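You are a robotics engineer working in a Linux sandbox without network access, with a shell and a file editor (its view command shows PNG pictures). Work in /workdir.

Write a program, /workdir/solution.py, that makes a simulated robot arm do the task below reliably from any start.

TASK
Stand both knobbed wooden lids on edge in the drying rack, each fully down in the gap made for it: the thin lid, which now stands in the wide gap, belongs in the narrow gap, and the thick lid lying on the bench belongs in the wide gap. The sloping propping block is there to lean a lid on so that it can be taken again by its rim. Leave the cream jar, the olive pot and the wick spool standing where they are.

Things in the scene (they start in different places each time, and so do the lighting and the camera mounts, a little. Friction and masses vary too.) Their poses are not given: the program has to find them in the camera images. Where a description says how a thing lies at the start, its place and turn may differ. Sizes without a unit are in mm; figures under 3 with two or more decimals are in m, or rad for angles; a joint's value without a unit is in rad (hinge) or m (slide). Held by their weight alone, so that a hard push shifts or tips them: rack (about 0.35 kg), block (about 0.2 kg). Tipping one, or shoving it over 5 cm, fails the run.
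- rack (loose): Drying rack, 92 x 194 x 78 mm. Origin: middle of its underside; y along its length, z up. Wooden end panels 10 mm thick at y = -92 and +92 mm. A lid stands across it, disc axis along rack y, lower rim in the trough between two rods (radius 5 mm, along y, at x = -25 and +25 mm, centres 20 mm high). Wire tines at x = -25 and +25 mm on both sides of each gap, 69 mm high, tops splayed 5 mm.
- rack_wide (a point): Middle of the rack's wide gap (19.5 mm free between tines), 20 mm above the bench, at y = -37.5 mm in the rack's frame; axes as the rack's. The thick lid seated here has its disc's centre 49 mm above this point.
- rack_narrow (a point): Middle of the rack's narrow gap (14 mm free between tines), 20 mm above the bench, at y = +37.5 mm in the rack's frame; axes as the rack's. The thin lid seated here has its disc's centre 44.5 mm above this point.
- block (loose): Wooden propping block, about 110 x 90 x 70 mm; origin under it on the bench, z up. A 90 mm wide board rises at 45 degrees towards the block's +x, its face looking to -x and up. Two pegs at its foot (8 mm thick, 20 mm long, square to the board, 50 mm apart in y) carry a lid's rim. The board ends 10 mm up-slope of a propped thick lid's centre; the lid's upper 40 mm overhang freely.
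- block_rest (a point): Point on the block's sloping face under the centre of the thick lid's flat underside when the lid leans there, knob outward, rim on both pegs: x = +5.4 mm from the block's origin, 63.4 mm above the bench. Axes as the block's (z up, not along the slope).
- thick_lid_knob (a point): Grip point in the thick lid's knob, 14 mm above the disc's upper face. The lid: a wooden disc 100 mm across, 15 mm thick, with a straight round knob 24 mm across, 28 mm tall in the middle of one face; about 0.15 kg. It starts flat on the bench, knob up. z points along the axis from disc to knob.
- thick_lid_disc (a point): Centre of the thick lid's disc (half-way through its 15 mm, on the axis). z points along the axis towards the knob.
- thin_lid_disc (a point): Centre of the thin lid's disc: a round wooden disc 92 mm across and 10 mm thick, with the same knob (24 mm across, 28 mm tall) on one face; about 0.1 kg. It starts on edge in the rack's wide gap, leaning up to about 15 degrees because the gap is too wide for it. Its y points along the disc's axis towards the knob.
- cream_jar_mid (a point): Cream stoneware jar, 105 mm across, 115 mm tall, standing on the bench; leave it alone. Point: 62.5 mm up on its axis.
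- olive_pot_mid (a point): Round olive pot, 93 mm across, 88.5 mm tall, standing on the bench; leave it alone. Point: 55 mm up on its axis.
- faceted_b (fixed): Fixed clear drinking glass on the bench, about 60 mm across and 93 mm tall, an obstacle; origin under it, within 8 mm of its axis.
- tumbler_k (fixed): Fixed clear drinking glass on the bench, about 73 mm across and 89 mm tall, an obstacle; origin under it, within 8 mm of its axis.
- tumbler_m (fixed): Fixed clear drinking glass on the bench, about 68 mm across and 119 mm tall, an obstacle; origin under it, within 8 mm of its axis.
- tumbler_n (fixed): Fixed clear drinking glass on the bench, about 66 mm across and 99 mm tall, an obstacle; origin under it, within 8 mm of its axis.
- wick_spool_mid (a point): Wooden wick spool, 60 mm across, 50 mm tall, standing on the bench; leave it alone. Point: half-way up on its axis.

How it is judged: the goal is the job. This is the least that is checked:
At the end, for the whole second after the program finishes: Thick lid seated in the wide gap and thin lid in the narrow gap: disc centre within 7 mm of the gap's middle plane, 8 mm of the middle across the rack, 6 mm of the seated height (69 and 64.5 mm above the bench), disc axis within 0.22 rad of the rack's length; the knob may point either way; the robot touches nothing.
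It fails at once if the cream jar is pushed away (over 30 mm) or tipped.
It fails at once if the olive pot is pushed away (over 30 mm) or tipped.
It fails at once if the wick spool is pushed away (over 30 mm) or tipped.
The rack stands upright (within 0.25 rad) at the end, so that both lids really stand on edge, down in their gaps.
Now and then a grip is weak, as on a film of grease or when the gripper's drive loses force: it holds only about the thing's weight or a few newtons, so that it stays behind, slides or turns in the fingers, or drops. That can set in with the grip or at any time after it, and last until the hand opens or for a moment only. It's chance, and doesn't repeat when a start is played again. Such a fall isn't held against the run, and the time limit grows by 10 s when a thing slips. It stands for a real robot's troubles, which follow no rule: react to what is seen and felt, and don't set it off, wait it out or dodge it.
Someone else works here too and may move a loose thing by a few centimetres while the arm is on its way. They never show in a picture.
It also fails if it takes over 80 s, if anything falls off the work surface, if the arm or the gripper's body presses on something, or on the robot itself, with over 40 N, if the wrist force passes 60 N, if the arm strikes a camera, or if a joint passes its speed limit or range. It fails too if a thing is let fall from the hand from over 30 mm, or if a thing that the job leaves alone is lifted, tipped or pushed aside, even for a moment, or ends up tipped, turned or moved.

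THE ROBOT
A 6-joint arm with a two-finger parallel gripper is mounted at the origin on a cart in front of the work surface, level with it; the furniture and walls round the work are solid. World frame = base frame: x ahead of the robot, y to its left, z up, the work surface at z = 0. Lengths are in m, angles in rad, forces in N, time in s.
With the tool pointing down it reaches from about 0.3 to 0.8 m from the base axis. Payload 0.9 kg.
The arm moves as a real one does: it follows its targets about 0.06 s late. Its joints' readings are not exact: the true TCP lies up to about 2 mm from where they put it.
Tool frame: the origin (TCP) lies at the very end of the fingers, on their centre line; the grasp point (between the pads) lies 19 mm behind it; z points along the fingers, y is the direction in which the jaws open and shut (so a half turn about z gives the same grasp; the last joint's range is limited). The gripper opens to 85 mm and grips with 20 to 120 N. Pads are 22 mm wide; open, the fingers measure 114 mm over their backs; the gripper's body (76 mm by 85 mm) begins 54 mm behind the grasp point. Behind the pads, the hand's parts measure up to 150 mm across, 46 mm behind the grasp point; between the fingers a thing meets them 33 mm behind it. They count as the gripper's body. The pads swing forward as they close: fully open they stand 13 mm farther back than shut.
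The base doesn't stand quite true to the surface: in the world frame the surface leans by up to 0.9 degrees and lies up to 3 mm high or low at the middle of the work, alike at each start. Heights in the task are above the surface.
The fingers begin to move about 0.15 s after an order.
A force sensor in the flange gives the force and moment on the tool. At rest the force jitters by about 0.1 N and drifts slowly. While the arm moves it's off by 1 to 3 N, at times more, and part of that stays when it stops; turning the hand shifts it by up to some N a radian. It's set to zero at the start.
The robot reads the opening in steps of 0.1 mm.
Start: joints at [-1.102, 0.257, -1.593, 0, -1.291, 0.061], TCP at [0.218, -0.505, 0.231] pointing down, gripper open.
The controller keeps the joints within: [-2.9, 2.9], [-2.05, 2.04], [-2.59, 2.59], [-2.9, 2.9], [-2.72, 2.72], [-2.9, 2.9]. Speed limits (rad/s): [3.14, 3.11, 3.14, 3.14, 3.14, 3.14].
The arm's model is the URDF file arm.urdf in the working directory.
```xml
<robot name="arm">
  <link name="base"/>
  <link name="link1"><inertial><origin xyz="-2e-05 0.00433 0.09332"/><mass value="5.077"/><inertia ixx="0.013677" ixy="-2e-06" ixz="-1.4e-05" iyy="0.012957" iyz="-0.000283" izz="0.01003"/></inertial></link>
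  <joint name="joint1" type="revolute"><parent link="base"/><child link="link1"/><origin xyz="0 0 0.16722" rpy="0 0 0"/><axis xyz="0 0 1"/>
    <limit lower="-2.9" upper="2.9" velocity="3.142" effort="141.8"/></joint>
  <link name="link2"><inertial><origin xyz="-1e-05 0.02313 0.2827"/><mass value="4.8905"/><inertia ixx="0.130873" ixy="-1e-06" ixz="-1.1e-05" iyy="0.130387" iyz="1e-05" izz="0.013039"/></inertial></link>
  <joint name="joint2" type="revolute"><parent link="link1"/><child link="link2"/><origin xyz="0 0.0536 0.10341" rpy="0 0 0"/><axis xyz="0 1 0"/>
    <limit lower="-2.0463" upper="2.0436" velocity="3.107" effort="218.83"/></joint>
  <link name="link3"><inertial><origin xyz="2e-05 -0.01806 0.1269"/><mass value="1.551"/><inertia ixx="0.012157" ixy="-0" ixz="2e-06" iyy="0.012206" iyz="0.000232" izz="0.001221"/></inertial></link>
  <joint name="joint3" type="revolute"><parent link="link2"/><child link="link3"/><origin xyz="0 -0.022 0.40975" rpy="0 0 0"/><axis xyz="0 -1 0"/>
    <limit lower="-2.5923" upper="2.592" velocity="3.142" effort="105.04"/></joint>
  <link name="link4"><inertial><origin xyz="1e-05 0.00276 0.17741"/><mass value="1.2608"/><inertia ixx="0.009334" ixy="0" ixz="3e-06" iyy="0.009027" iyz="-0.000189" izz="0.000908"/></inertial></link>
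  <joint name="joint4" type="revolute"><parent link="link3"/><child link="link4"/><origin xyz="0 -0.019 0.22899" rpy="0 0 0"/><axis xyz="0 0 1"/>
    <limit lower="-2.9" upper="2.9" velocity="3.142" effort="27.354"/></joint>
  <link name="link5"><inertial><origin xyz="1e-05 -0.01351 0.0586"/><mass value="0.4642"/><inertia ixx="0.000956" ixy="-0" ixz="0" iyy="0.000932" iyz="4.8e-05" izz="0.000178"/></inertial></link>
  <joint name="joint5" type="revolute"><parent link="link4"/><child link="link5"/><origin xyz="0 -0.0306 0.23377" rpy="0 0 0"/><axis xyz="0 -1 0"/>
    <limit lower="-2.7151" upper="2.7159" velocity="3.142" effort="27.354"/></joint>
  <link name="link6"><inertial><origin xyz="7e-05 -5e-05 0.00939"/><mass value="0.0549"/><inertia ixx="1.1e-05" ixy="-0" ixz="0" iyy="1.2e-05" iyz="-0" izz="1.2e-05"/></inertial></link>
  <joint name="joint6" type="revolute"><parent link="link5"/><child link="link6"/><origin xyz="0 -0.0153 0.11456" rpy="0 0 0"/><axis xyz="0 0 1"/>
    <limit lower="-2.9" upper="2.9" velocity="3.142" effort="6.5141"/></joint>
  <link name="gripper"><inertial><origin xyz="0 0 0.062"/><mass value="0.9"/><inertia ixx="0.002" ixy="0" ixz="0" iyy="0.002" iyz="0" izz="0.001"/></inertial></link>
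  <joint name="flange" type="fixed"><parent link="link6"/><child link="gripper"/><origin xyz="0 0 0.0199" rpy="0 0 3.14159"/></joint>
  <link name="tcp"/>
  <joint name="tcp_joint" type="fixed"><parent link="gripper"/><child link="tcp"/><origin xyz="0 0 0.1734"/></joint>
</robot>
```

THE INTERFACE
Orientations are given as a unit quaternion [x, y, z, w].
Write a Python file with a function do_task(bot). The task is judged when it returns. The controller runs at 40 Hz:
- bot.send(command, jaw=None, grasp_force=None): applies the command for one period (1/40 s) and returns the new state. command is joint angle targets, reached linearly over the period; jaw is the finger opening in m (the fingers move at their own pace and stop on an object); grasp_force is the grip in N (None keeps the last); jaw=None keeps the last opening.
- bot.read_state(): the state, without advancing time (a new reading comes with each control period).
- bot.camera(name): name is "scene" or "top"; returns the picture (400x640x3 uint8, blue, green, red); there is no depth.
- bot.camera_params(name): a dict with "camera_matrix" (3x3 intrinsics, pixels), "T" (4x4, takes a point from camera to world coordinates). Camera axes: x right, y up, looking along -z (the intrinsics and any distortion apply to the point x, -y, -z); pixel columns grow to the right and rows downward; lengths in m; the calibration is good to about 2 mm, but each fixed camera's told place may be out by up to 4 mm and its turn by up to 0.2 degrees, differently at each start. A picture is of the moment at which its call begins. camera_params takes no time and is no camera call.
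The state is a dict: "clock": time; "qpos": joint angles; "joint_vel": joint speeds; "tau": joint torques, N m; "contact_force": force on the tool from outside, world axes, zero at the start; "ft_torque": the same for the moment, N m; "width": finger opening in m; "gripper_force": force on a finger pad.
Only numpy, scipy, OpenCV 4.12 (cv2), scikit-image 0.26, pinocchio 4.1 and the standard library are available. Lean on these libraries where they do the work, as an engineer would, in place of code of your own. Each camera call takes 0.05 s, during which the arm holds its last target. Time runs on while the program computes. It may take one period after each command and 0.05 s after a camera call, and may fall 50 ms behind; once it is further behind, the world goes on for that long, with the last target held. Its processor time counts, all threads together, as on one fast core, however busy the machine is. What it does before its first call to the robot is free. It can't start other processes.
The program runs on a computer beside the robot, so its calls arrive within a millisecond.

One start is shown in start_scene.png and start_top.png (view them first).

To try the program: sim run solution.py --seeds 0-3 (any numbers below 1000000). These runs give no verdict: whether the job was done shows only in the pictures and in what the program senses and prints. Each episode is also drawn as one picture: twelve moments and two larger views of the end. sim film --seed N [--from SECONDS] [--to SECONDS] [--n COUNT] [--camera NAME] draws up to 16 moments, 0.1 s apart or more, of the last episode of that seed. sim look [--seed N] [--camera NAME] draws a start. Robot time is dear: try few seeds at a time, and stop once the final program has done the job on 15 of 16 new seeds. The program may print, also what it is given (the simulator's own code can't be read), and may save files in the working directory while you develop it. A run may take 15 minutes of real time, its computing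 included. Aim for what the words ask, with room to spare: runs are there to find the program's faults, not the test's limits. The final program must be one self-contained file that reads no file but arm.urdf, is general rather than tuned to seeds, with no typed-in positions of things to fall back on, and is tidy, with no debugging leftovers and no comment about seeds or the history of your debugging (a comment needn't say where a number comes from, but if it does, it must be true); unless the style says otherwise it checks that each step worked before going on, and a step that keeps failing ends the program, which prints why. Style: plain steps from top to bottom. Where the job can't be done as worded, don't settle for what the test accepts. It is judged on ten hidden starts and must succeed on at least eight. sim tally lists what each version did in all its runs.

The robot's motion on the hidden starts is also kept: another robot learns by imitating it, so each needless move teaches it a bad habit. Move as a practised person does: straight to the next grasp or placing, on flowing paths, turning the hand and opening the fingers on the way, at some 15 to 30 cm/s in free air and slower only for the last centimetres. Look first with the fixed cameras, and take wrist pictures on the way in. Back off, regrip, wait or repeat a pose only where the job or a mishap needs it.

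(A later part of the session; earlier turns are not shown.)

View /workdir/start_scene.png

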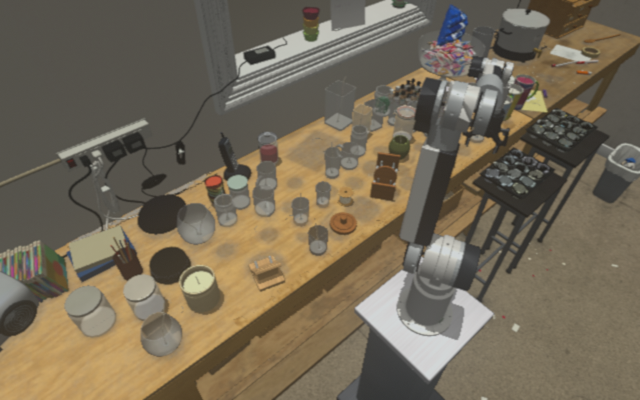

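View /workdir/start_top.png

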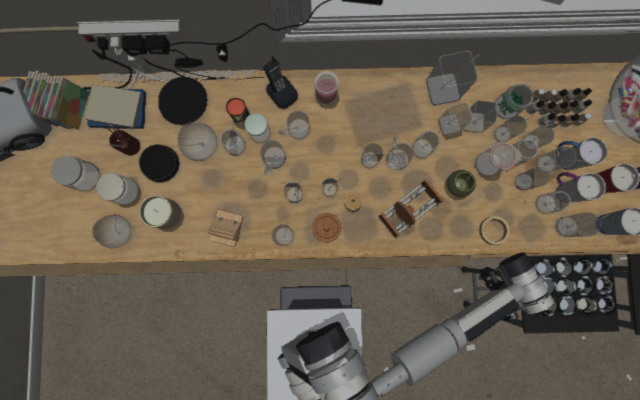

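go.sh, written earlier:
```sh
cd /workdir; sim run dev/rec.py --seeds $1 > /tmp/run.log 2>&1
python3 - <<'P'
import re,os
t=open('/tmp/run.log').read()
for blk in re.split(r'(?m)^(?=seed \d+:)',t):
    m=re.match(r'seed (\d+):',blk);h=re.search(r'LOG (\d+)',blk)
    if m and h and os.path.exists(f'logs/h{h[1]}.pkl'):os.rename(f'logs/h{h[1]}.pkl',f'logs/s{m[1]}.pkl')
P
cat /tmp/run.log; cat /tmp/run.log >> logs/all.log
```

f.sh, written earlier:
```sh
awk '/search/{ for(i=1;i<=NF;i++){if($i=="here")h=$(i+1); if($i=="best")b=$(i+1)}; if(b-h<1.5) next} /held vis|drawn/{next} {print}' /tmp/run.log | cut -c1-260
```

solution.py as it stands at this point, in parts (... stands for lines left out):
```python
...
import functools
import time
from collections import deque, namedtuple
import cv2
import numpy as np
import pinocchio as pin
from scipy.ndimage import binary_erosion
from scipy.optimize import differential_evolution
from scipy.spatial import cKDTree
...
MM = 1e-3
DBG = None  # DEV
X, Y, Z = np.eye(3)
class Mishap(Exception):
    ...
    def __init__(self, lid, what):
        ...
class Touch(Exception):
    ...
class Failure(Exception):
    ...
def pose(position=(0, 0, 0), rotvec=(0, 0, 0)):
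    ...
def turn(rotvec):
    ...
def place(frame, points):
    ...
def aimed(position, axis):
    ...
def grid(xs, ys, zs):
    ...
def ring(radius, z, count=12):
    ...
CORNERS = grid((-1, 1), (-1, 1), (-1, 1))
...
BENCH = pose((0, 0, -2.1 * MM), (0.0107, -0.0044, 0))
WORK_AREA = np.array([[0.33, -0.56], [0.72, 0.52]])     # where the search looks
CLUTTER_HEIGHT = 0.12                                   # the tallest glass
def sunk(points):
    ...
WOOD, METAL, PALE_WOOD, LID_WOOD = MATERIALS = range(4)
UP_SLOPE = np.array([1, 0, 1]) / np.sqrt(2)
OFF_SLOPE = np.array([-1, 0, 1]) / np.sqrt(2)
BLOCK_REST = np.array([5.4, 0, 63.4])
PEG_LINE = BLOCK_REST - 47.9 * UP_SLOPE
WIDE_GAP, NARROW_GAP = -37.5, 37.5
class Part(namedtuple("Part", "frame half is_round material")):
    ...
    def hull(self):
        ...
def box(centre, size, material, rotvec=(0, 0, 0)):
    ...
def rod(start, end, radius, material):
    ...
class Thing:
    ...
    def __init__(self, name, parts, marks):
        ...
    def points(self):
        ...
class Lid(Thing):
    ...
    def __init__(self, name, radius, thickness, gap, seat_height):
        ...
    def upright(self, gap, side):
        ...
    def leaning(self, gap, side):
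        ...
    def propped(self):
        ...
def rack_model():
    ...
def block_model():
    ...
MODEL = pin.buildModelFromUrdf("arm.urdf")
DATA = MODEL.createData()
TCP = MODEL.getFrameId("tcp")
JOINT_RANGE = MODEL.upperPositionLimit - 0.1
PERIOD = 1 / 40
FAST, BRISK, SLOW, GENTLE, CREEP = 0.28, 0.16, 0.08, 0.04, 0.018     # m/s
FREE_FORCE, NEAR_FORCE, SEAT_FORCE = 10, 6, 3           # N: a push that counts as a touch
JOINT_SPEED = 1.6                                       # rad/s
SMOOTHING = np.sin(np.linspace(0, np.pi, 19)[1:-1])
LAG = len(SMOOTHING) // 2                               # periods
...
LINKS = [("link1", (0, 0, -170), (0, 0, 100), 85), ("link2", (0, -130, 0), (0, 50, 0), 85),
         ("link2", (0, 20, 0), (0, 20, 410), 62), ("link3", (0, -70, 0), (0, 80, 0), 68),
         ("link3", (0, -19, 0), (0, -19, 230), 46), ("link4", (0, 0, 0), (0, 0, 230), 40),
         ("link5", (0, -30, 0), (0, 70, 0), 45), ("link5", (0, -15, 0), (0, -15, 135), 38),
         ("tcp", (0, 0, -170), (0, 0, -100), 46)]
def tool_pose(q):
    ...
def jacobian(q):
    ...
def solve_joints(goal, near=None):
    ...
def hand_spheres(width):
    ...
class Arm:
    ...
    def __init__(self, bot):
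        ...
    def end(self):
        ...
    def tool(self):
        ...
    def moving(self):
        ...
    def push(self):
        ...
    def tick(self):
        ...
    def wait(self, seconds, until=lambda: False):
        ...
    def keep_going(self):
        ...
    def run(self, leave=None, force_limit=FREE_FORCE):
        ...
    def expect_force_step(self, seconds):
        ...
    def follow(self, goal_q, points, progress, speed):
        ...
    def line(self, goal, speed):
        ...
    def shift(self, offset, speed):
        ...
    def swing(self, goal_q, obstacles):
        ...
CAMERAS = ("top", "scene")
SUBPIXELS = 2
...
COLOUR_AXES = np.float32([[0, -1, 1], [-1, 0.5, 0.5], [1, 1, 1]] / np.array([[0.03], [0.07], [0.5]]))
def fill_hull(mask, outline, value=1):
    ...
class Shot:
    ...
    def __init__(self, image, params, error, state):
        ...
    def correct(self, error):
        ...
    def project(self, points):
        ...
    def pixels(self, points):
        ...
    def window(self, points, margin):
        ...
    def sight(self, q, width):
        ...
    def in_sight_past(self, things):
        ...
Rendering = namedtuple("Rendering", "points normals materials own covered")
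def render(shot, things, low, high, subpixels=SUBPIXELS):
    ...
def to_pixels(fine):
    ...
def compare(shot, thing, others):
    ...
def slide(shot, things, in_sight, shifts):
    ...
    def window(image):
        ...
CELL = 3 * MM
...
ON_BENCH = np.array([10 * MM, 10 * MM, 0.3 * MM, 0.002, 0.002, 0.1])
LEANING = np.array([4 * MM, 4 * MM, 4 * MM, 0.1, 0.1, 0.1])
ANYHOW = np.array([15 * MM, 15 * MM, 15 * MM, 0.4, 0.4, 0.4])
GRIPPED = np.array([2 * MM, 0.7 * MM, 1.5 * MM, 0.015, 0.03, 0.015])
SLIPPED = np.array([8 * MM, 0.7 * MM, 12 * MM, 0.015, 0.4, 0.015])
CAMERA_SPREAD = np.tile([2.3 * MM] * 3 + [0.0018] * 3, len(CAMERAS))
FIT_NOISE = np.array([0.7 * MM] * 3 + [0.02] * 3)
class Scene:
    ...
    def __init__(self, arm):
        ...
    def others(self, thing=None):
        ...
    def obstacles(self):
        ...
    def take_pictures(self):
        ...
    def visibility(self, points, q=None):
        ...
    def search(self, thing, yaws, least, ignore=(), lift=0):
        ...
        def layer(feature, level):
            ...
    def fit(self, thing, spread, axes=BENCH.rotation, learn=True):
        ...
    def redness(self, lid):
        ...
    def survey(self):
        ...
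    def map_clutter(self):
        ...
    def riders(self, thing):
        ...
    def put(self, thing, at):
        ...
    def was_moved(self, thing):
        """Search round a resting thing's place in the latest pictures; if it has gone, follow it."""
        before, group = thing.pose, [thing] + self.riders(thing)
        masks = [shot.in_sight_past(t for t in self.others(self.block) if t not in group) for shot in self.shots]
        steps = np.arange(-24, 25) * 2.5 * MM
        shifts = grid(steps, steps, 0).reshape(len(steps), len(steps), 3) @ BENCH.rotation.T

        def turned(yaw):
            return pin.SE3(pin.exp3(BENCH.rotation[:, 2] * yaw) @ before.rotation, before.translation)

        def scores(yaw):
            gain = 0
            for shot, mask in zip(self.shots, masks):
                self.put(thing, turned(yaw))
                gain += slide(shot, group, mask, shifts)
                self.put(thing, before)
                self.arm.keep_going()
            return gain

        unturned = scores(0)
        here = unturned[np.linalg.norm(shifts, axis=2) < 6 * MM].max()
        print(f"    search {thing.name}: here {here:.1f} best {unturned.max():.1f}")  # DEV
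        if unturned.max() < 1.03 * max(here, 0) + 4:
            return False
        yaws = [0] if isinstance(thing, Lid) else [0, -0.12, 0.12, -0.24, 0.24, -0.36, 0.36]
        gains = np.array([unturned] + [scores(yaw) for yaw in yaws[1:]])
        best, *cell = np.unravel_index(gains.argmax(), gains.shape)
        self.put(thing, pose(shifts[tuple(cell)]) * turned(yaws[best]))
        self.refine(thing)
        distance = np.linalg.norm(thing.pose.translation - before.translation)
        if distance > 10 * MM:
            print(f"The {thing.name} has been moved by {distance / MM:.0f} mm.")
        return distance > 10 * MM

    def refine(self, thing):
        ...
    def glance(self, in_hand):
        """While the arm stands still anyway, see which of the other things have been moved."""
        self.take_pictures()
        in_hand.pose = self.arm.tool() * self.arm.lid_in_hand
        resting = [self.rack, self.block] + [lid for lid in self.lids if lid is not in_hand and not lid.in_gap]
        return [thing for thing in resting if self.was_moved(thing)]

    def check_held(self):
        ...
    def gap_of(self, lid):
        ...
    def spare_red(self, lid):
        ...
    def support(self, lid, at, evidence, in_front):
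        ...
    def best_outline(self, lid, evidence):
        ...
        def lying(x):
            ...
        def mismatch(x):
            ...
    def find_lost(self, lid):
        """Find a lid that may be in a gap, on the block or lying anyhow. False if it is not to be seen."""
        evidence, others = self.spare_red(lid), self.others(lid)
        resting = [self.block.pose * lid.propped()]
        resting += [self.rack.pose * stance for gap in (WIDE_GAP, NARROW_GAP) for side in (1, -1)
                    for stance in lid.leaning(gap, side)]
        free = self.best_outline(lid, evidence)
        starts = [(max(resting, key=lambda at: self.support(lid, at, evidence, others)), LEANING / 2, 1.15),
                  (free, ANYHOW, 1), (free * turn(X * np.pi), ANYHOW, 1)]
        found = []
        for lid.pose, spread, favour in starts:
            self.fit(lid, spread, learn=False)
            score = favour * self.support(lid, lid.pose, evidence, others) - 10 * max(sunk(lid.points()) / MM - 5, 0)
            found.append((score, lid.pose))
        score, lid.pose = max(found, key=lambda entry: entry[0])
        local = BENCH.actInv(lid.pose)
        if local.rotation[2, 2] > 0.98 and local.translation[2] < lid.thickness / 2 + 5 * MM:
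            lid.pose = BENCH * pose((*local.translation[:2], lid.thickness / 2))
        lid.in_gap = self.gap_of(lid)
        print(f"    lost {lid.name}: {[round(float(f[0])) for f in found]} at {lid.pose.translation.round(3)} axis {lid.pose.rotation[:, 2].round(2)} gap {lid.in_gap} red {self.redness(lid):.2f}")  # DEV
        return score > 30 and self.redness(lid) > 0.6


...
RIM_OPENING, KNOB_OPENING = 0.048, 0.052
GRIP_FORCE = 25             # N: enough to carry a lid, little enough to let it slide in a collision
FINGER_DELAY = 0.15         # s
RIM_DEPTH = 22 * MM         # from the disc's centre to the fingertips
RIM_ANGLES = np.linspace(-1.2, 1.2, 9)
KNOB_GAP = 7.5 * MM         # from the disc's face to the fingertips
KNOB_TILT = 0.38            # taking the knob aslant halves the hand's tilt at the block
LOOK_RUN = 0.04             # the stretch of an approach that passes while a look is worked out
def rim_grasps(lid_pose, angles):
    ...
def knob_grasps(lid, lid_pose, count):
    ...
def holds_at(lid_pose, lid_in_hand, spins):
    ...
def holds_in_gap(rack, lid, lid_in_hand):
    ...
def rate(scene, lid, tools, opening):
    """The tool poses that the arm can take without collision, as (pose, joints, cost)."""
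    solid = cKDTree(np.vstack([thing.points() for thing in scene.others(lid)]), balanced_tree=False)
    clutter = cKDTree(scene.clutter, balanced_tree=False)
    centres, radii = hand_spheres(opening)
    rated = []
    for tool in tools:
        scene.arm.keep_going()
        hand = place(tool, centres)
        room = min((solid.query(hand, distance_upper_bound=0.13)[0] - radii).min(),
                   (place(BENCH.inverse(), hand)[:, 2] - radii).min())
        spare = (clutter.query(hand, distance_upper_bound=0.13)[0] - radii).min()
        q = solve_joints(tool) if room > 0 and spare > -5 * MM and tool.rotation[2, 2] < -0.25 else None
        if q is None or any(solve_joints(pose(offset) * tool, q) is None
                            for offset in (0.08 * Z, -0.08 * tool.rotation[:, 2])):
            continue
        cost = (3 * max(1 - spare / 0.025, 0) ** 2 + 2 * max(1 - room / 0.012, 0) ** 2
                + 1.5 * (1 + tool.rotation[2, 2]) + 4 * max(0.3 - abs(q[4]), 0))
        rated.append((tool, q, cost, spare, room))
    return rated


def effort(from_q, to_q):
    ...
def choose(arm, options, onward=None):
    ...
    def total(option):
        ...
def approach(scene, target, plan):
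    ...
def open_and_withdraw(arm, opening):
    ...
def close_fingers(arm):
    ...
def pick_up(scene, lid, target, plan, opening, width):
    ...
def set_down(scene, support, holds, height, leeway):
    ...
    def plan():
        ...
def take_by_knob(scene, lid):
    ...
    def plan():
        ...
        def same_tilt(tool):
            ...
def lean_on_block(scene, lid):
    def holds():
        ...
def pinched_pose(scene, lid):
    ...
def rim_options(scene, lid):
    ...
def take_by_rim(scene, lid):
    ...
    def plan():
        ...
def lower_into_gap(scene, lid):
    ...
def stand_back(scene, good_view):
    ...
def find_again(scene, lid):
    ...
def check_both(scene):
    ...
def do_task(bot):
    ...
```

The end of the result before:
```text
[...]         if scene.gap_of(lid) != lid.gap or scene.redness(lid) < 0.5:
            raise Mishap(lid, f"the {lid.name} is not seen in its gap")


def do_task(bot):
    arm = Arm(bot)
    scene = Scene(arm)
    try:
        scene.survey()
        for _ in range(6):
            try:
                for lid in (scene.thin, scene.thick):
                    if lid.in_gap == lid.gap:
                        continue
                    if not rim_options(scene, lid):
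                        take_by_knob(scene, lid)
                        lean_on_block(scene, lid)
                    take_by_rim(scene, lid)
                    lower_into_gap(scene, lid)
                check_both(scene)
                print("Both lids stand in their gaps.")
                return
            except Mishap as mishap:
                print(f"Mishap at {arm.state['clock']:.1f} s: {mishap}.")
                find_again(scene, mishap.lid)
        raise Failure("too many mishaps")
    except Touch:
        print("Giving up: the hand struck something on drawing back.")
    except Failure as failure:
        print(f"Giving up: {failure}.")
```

```bash
cd /workdir && cp solution.py dev/solution_ctx1.py && cat dev/t11.py dev/t9.py dev/go.sh dev/f.sh dev/mkinj.py; cat dev/rec.py; sim tally
```

```text
from t4 import *
seed=sys.argv[1];log,pics=pickle.load(open(f'logs/s{seed}.pkl','rb'))
d=dict(state=pics[0][3],top=pics[0][1],top_p=pics[0][2],scene=pics[1][1],scene_p=pics[1][2])
arm=Arm(Bot(d));sc=Scene(arm);sc.survey();sc.thin.pose=sc.rack.pose*sc.thin.upright(37.5,1);sc.thin.in_gap=37.5
ims=[]
for t in map(float,sys.argv[2:]):
    k=next(k for k in range(0,len(pics),2) if pics[k][3]['clock']>t)
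    sc.shots=[Shot(im,p,e,st) for (n,im,p,st),e in zip(pics[k:k+2],sc.camera_error.reshape(2,6))]
    sc.thick.pose=None;sc.find_lost(sc.thick);P=sc.thick.pose
    for F in(pose(),turn(X*np.pi)):
        sc.thick.pose=P*F;m=sc.fit(sc.thick,ANYHOW,learn=False);print(round(float(m),3),sc.thick.pose.rotation[:,2].round(2),round(sunk(sc.thick.points())*1e3,1))
    ims.append(np.hstack([cv2.resize(cv2.getRectSubPix(pics[k+i][1],(130,100),tuple(map(float,sh.project(P.translation)))),None,fx=5,fy=5,interpolation=cv2.INTER_CUBIC) for i,sh in enumerate(sc.shots)]))
cv2.imwrite('/tmp/a.png',np.vstack(ims))
from t4 import *
import io,contextlib
for seed in range(16):
    d=load(seed);arm=Arm(Bot(d));sc=Scene(arm);sc.survey()
    for lid in sc.lids:
        P=lid.pose;g=lid.in_gap;lid.pose=None;t=time.time()
        ok=sc.find_lost(lid);print(seed,ok,round(time.time()-t,2),((lid.pose.translation-P.translation)*1e3).round(),np.degrees(np.arccos(min(1,lid.pose.rotation[:,2]@P.rotation[:,2]))).round())
        lid.pose=P;lid.in_gap=g
cd /workdir; sim run ${2:-dev/rec.py} --seeds $1 > /tmp/run.log 2>&1
python3 - <<'P'
import re,os
t=open('/tmp/run.log').read()
for blk in re.split(r'(?m)^(?=seed \d+:)',t):
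    m=re.match(r'seed (\d+):',blk);h=re.search(r'LOG (\d+)',blk)
    if m and h and os.path.exists(f'logs/h{h[1]}.pkl'):os.rename(f'logs/h{h[1]}.pkl',f'logs/s{m[1]}.pkl')
P
cat /tmp/run.log; cat /tmp/run.log >> logs/all.log
awk '/search/{ for(i=1;i<=NF;i++){if($i=="here")h=$(i+1); if($i=="best")b=$(i+1)}; if(b-h<1.5) next} /held vis|drawn/{next} {print}' /tmp/run.log | cut -c1-260
import json,pickle,sys
P=eval(sys.argv[1])
json.dump({str(int(pickle.load(open(f'/workdir/data/s{s}.pkl','rb'))['top'].astype(int).sum())):v for s,v in P.items()},open('/workdir/dev/inj.json','w'))
import pickle, numpy as np, traceback
G={'__name__':'solution'}
exec(compile(open('/workdir/solution.py').read(),'solution.py','exec'),G)
class Rec:
    def __init__(s,b):s.b=b;s.log=[];s.pics=[]
    def send(s,q,jaw=None,grasp_force=None):
        st=s.b.send(q,jaw=jaw,grasp_force=grasp_force);s.log.append((np.array(q),jaw,st));return st
    def read_state(s):return s.b.read_state()
    def camera_params(s,n):return s.b.camera_params(n)
    def camera(s,n):
        st=s.b.read_state();im=s.b.camera(n);s.pics.append((n,im,s.b.camera_params(n),st));return im
def do_task(bot):
    r=Rec(bot)
    try:G['do_task'](r)
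    except Exception:print(traceback.format_exc())
    finally:
        h=int(r.pics[0][1].astype(int).sum());print('LOG',h)
        pickle.dump((r.log,r.pics),open(f'/workdir/logs/h{h}.pkl','wb'))
version 1, dev/cap.py: 2 runs, on seeds 0-1; peak wrist force 0 N, highest fall 0 mm, largest shift of a thing to be left alone 0 mm
version 2, dev/cap.py: 14 runs, on seeds 2-15; peak wrist force 0 N, highest fall 0 mm, largest shift of a thing to be left alone 0 mm
version 3, dev/touch.py: 1 runs, on seeds 0; peak wrist force 25 N, highest fall 0 mm, largest shift of a thing to be left alone 0 mm
version 4, dev/rec.py: 15 runs, on seeds 0-11; peak wrist force 31 N, highest fall 0 mm, largest shift of a thing to be left alone 15 mm
version 5, dev/inj.py: 4 runs, on seeds 0-3; peak wrist force 12 N, highest fall 61 mm, largest shift of a thing to be left alone 24 mm
The program as it stands hasn't run.
```

```bash
cd /workdir && grep -E "^seed" logs/all.log | cut -c1-330; cat dev/inj.py; cd dev; python3 t11.py 2 11.3 15.9 27.5
```

```text
seed 0: ran (10.82 s, 0.28 s of it while the program computed)
seed 1: ran (14.37 s, 0.52 s of it while the program computed)
seed 0 drawn, picture: /workdir/pics/film_19_0.png
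seed 1 drawn, picture: /workdir/pics/film_19_1.png
seed 0: ran (22.31 s, 0.36 s of it while the program computed)
seed 1: ran (19.73 s, 0.28 s of it while the program computed)
seed 2: ran (23.96 s, 0.33 s of it while the program computed)
seed 3: ran (23.11 s, 0.41 s of it while the program computed)
seed 0 drawn, picture: /workdir/pics/film_23_0.png
seed 1 drawn, picture: /workdir/pics/film_23_1.png
seed 2 drawn, picture: /workdir/pics/film_23_2.png
seed 3 drawn, picture: /workdir/pics/film_23_3.png
seed 1: ran (27.6 s, 0.3 s of it while the program computed)
seed 1 drawn, picture: /workdir/pics/film_24_1.png
seed 4: ran (27.0 s, 0.5 s of it while the program computed)
seed 5: ran (24.52 s, 0.47 s of it while the program computed)
seed 6: ran (24.59 s, 0.42 s of it while the program computed)
seed 7: ran (27.62 s, 0.53 s of it while the program computed)
seed 4 drawn, picture: /workdir/pics/film_28_4.png
seed 5 drawn, picture: /workdir/pics/film_28_5.png
seed 6 drawn, picture: /workdir/pics/film_28_6.png
seed 7 drawn, picture: /workdir/pics/film_28_7.png
seed 8: ran (24.29 s, 0.27 s of it while the program computed)
seed 9: ran (24.76 s, 0.23 s of it while the program computed)
seed 10: ran (27.72 s, 0.29 s of it while the program computed)
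seed 11: ran (26.17 s, 0.35 s of it while the program computed)
seed 8 drawn, picture: /workdir/pics/film_32_8.png
seed 9 drawn, picture: /workdir/pics/film_32_9.png
seed 10 drawn, picture: /workdir/pics/film_32_10.png
seed 11 drawn, picture: /workdir/pics/film_32_11.png
seed 0: ran (33.17 s, 1.09 s of it while the program computed)
seed 1: ran (27.59 s, 0.97 s of it while the program computed)
seed 2: ran (32.25 s, 2.05 s of it while the program computed)
seed 3: ran (24.57 s, 0.59 s of it while the program computed)
seed 0 drawn, picture: /workdir/pics/film_36_0.png
seed 1 drawn, picture: /workdir/pics/film_36_1.png
seed 2 drawn, picture: /workdir/pics/film_36_2.png
seed 3 drawn, picture: /workdir/pics/film_36_3.png
import json,pickle,numpy as np,traceback
exec(open('/workdir/dev/rec.py').read().split('def do_task')[0])
class Inj(Rec):
    n=0;last=None;t0=None;plan=None
    def send(s,q,jaw=None,grasp_force=None):
        st=s.b.read_state()
        if s.plan is None:
            h=int(s.pics[0][1].astype(int).sum());s.plan=json.load(open('/workdir/dev/inj.json'))[str(h)];print('INJECT',s.plan)
        if jaw==0 and s.last:
            s.n+=1
            if s.n==s.plan[0]:s.t0=st['clock']+s.plan[1]
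        s.last=jaw
        if s.t0 and s.t0<=st['clock']<s.t0+s.plan[2] and jaw==0: jaw=(.0125,.0255,.017)[s.plan[0]-1]
        return Rec.send(s,q,jaw,grasp_force)
def do_task(bot):
    r=Inj(bot)
    try:G['do_task'](r)
    except Exception:print(traceback.format_exc())
    finally:
        h=int(r.pics[0][1].astype(int).sum());print('LOG',h)
        pickle.dump((r.log,r.pics),open(f'/workdir/logs/h{h}.pkl','wb'))
Error:   File arm.urdf does not exist
         at line 58 in /project/urdfdom/urdf_parser/src/model.cpp
Traceback (most recent call last):
  File "/workdir/dev/t11.py", line 1, in <module>
    from t4 import *
  File "/workdir/dev/t4.py", line 3, in <module>
    from solution import *
  File "/workdir/solution.py", line 201, in <module>
    MODEL = pin.buildModelFromUrdf("arm.urdf")
ValueError: The file arm.urdf does not contain a valid URDF model.
```

```bash
cd /workdir && python3 dev/t11.py 2 11.3 15.9 27.5; cat dev/t4.py | head -30
```

```text
    lost thick lid: [-30, 526, 528] at [ 0.412 -0.004  0.033] axis [-0.58  0.    0.81] gap None red 0.95
0.36 [-0.58  0.01  0.82] 2.1
0.306 [ 0.5   0.01 -0.86] 5.7
    lost thick lid: [-43, 483, 481] at [ 0.412 -0.004  0.032] axis [-0.59 -0.01  0.81] gap None red 0.97
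0.334 [-0.59  0.    0.81] 2.8
0.278 [ 0.53  0.02 -0.85] 5.3
    lost thick lid: [-75, 517, 521] at [ 0.412 -0.004  0.032] axis [-0.58  0.    0.81] gap None red 0.97
0.345 [-0.58  0.02  0.81] 2.4
0.277 [ 0.51  0.   -0.86] 5.7
import sys,pickle,time;sys.path[:0]=['/workdir/dev','/workdir']
from common import load
from solution import *
class Bot:
    def __init__(s,d):s.d=d;s.st=dict(d['state'])
    def read_state(s):return s.st
    def camera(s,n):return s.d[n]
    def camera_params(s,n):return s.d[n+'_p']
    def send(s,q,jaw=None,grasp_force=None):return s.st
if __name__=='__main__':
  ims=[]
  for s in range(16):
    d=load(s);arm=Arm(Bot(d));sc=Scene(arm);t=time.time();sc.survey()
    l=sc.rack.pose.actInv(sc.thin.pose)
    print(s,round(time.time()-t,2),(sc.camera_error*1e3).round(1),(l.translation*1e3).round(1),l.rotation[:,2].round(2),len(sc.clutter))
    if s in(0,2,8,6):
        im=d['top'].copy();sh=sc.shots[0];h=np.zeros(im.shape[:2]);P=sc.clutter[np.argsort(sc.clutter[:,2])]
        im=cv2.resize(im,None,fx=2,fy=2)
        for p in P:cv2.circle(im,(sh.project(p*[1,1,0])*2).astype(int),2,[int(x) for x in cv2.applyColorMap(np.uint8([[max(p[2],0)*2000]]),cv2.COLORMAP_JET)[0,0]],-1)
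        ims.append(im[160:580,200:1100])
  cv2.imwrite('/tmp/a.png',np.vstack([np.hstack(ims[:2]),np.hstack(ims[2:])]))
```

```bash
cd /workdir && python3 - <<'E'
s=open('solution.py').read()
def rep(a,b):
    global s
    assert s.count(a)==1,(a,s.count(a)); s=s.replace(a,b)
rep('''            self.fit(lid, spread, learn=False)
            score = favour * self.support(lid, lid.pose, evidence, others) - 10 * max(sunk(lid.points()) / MM - 5, 0)
            found.append((score, lid.pose))
''','''            # Outlines hardly tell knob up from knob down; the shading in the fit does.
            favour *= np.exp(-self.fit(lid, spread, learn=False))
            buried = max(sunk(lid.points()) / MM - 7, 0)
            found.append((favour * self.support(lid, lid.pose, evidence, others) - 10 * buried, lid.pose))
''')
rep("return score > 30 and","return score > 20 and")
rep("1.03 * max(here, 0) + 4:","1.03 * max(here, 0) + 9:")
rep('''        resting = [self.rack, self.block] + [lid for lid in self.lids if lid is not in_hand and not lid.in_gap]
''','''        resting = [self.rack] + [lid for lid in self.lids if lid is not in_hand and not lid.in_gap]
        if np.linalg.norm(in_hand.pose.translation - self.block.pose.translation) > 0.1:
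            resting.append(self.block)      # nearer by, the lid hides its pegs
''')
rep("spare > -5 * MM and","spare > 0 and")
open('solution.py','w').write(s)
E
python3 dev/t11.py 2 11.3 15.9 27.5; python3 dev/t9.py | grep -v lost
```

```text
    lost thick lid: [-18, 390, 371] at [ 0.413 -0.004  0.032] axis [ 0.57  0.02 -0.82] gap None red 0.95
0.301 [ 0.47 -0.   -0.88] 5.9
0.364 [-0.56  0.    0.83] 1.6
    lost thick lid: [-18, 347, 367] at [ 0.412 -0.005  0.031] axis [ 0.58  0.03 -0.81] gap None red 0.97
0.278 [ 0.52  0.03 -0.85] 5.4
0.341 [-0.58 -0.01  0.81] 2.5
    lost thick lid: [-32, 390, 370] at [ 0.413 -0.004  0.032] axis [ 0.56  0.02 -0.83] gap None red 0.97
0.277 [ 0.48 -0.01 -0.88] 5.9
0.352 [-0.56  0.02  0.83] 1.7
0 True 0.83 [-1. -1.  1.] 2.0
0 True 0.7 [0. 0. 0.] 0.0
1 True 1.1 [ 1. -0. -1.] 0.0
1 True 0.95 [ 1. -2. -0.] 0.0
2 True 0.98 [-0. -1.  0.] 1.0
2 True 0.63 [0. 0. 0.] 0.0
3 False 1.23 [ 2. -3. -3.] 1.0
3 True 0.78 [-0.  1.  0.] 0.0
4 True 1.01 [0. 0. 1.] 1.0
4 True 0.53 [-0. -0. -0.] 0.0
5 True 0.66 [-1.  1.  2.] 1.0
5 True 0.74 [-0.  0. -0.] 0.0
6 True 0.85 [ 0. -0. -1.] 1.0
6 True 0.58 [-0.  0.  0.] 0.0
7 True 0.9 [ 0. -0. -0.] 1.0
7 True 0.87 [-0.  0.  0.] 0.0
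8 True 1.05 [ 0.  0. -0.] 0.0
8 True 0.85 [-0.  0. -0.] 0.0
9 True 1.43 [ 1.  1. -0.] 0.0
9 True 0.48 [-0. -1.  0.] 0.0
10 True 0.81 [-0. -0.  0.] 1.0
10 True 0.59 [ 0. -0. -0.] 0.0
11 True 0.65 [0. 0. 0.] 1.0
11 True 0.53 [ 0. -1. -0.] 0.0
12 True 0.8 [-0. -1. -0.] 1.0
12 True 0.65 [-0.  0. -0.] 0.0
13 True 0.87 [ 0. -0.  1.] 1.0
13 True 0.62 [-0.  0.  0.] 0.0
14 True 1.12 [ 1.  1. -1.] 1.0
14 True 0.77 [-0.  0. -0.] 0.0
15 True 0.67 [ 1. -1. -2.] 0.0
15 True 0.63 [ 1. -2. -0.] 0.0
```

```bash
cd /workdir && python3 dev/t9.py | grep "lost thin" | cut -c1-140
```

```text
    lost thin lid: [244, 181, 209] at [ 0.471 -0.339  0.06 ] axis [ 0.09 -0.95 -0.29] gap -37.5 red 0.93
    lost thin lid: [95, 20, 81] at [0.548 0.372 0.068] axis [-0.31 -0.91 -0.27] gap -37.5 red 1.00
    lost thin lid: [155, 124, 88] at [ 0.519 -0.324  0.06 ] axis [ 0.53 -0.82 -0.21] gap -37.5 red 1.00
    lost thin lid: [19, 0, 0] at [ 0.467 -0.411  0.059] axis [-0.48  0.86 -0.19] gap -37.5 red 0.92
    lost thin lid: [187, 120, 79] at [0.464 0.31  0.066] axis [ 0.46 -0.85 -0.25] gap -37.5 red 0.94
    lost thin lid: [73, 84, 36] at [ 0.414 -0.423  0.062] axis [ 0.96  0.24 -0.16] gap -37.5 red 0.98
    lost thin lid: [28, 31, -19] at [ 0.447 -0.44   0.06 ] axis [ 0.71  0.69 -0.15] gap -37.5 red 0.84
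    lost thin lid: [153, 154, 89] at [0.46  0.377 0.067] axis [ 0.97 -0.14 -0.18] gap -37.5 red 0.96
    lost thin lid: [38, 50, 7] at [ 0.515 -0.36   0.061] axis [-0.95 -0.23 -0.2 ] gap -37.5 red 0.91
    lost thin lid: [48, 7, -5] at [ 0.513 -0.3    0.062] axis [-0.96 -0.17 -0.24] gap -37.5 red 0.86
    lost thin lid: [258, 222, 151] at [0.421 0.328 0.067] axis [ 0.77 -0.55 -0.31] gap -37.5 red 0.94
    lost thin lid: [110, 102, 46] at [0.51  0.251 0.067] axis [ 0.18 -0.97 -0.19] gap -37.5 red 0.92
    lost thin lid: [171, 148, 84] at [0.511 0.278 0.067] axis [ 0.88 -0.42 -0.22] gap -37.5 red 0.97
    lost thin lid: [165, 162, 93] at [0.421 0.299 0.066] axis [ 0.98  0.08 -0.15] gap -37.5 red 0.97
    lost thin lid: [73, 66, -1] at [0.532 0.254 0.067] axis [-0.75 -0.64 -0.18] gap -37.5 red 0.98
    lost thin lid: [151, 131, 51] at [0.403 0.329 0.068] axis [ 0.28 -0.94 -0.19] gap -37.5 red 0.99
```

```bash
cd /workdir && sed -i 's/return score > 20 and/return score > 15 and/' solution.py && python3 -c "
import cv2,numpy as np
a=cv2.imread('start_top.png');b=cv2.imread('start_scene.png');print(a.shape)
cv2.imwrite('/tmp/a.png',np.vstack([cv2.resize(x,None,fx=2,fy=2,interpolation=cv2.INTER_CUBIC) for x in (a,b)]))"
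```

View /tmp/a.png

```text
(400, 640, 3)
```

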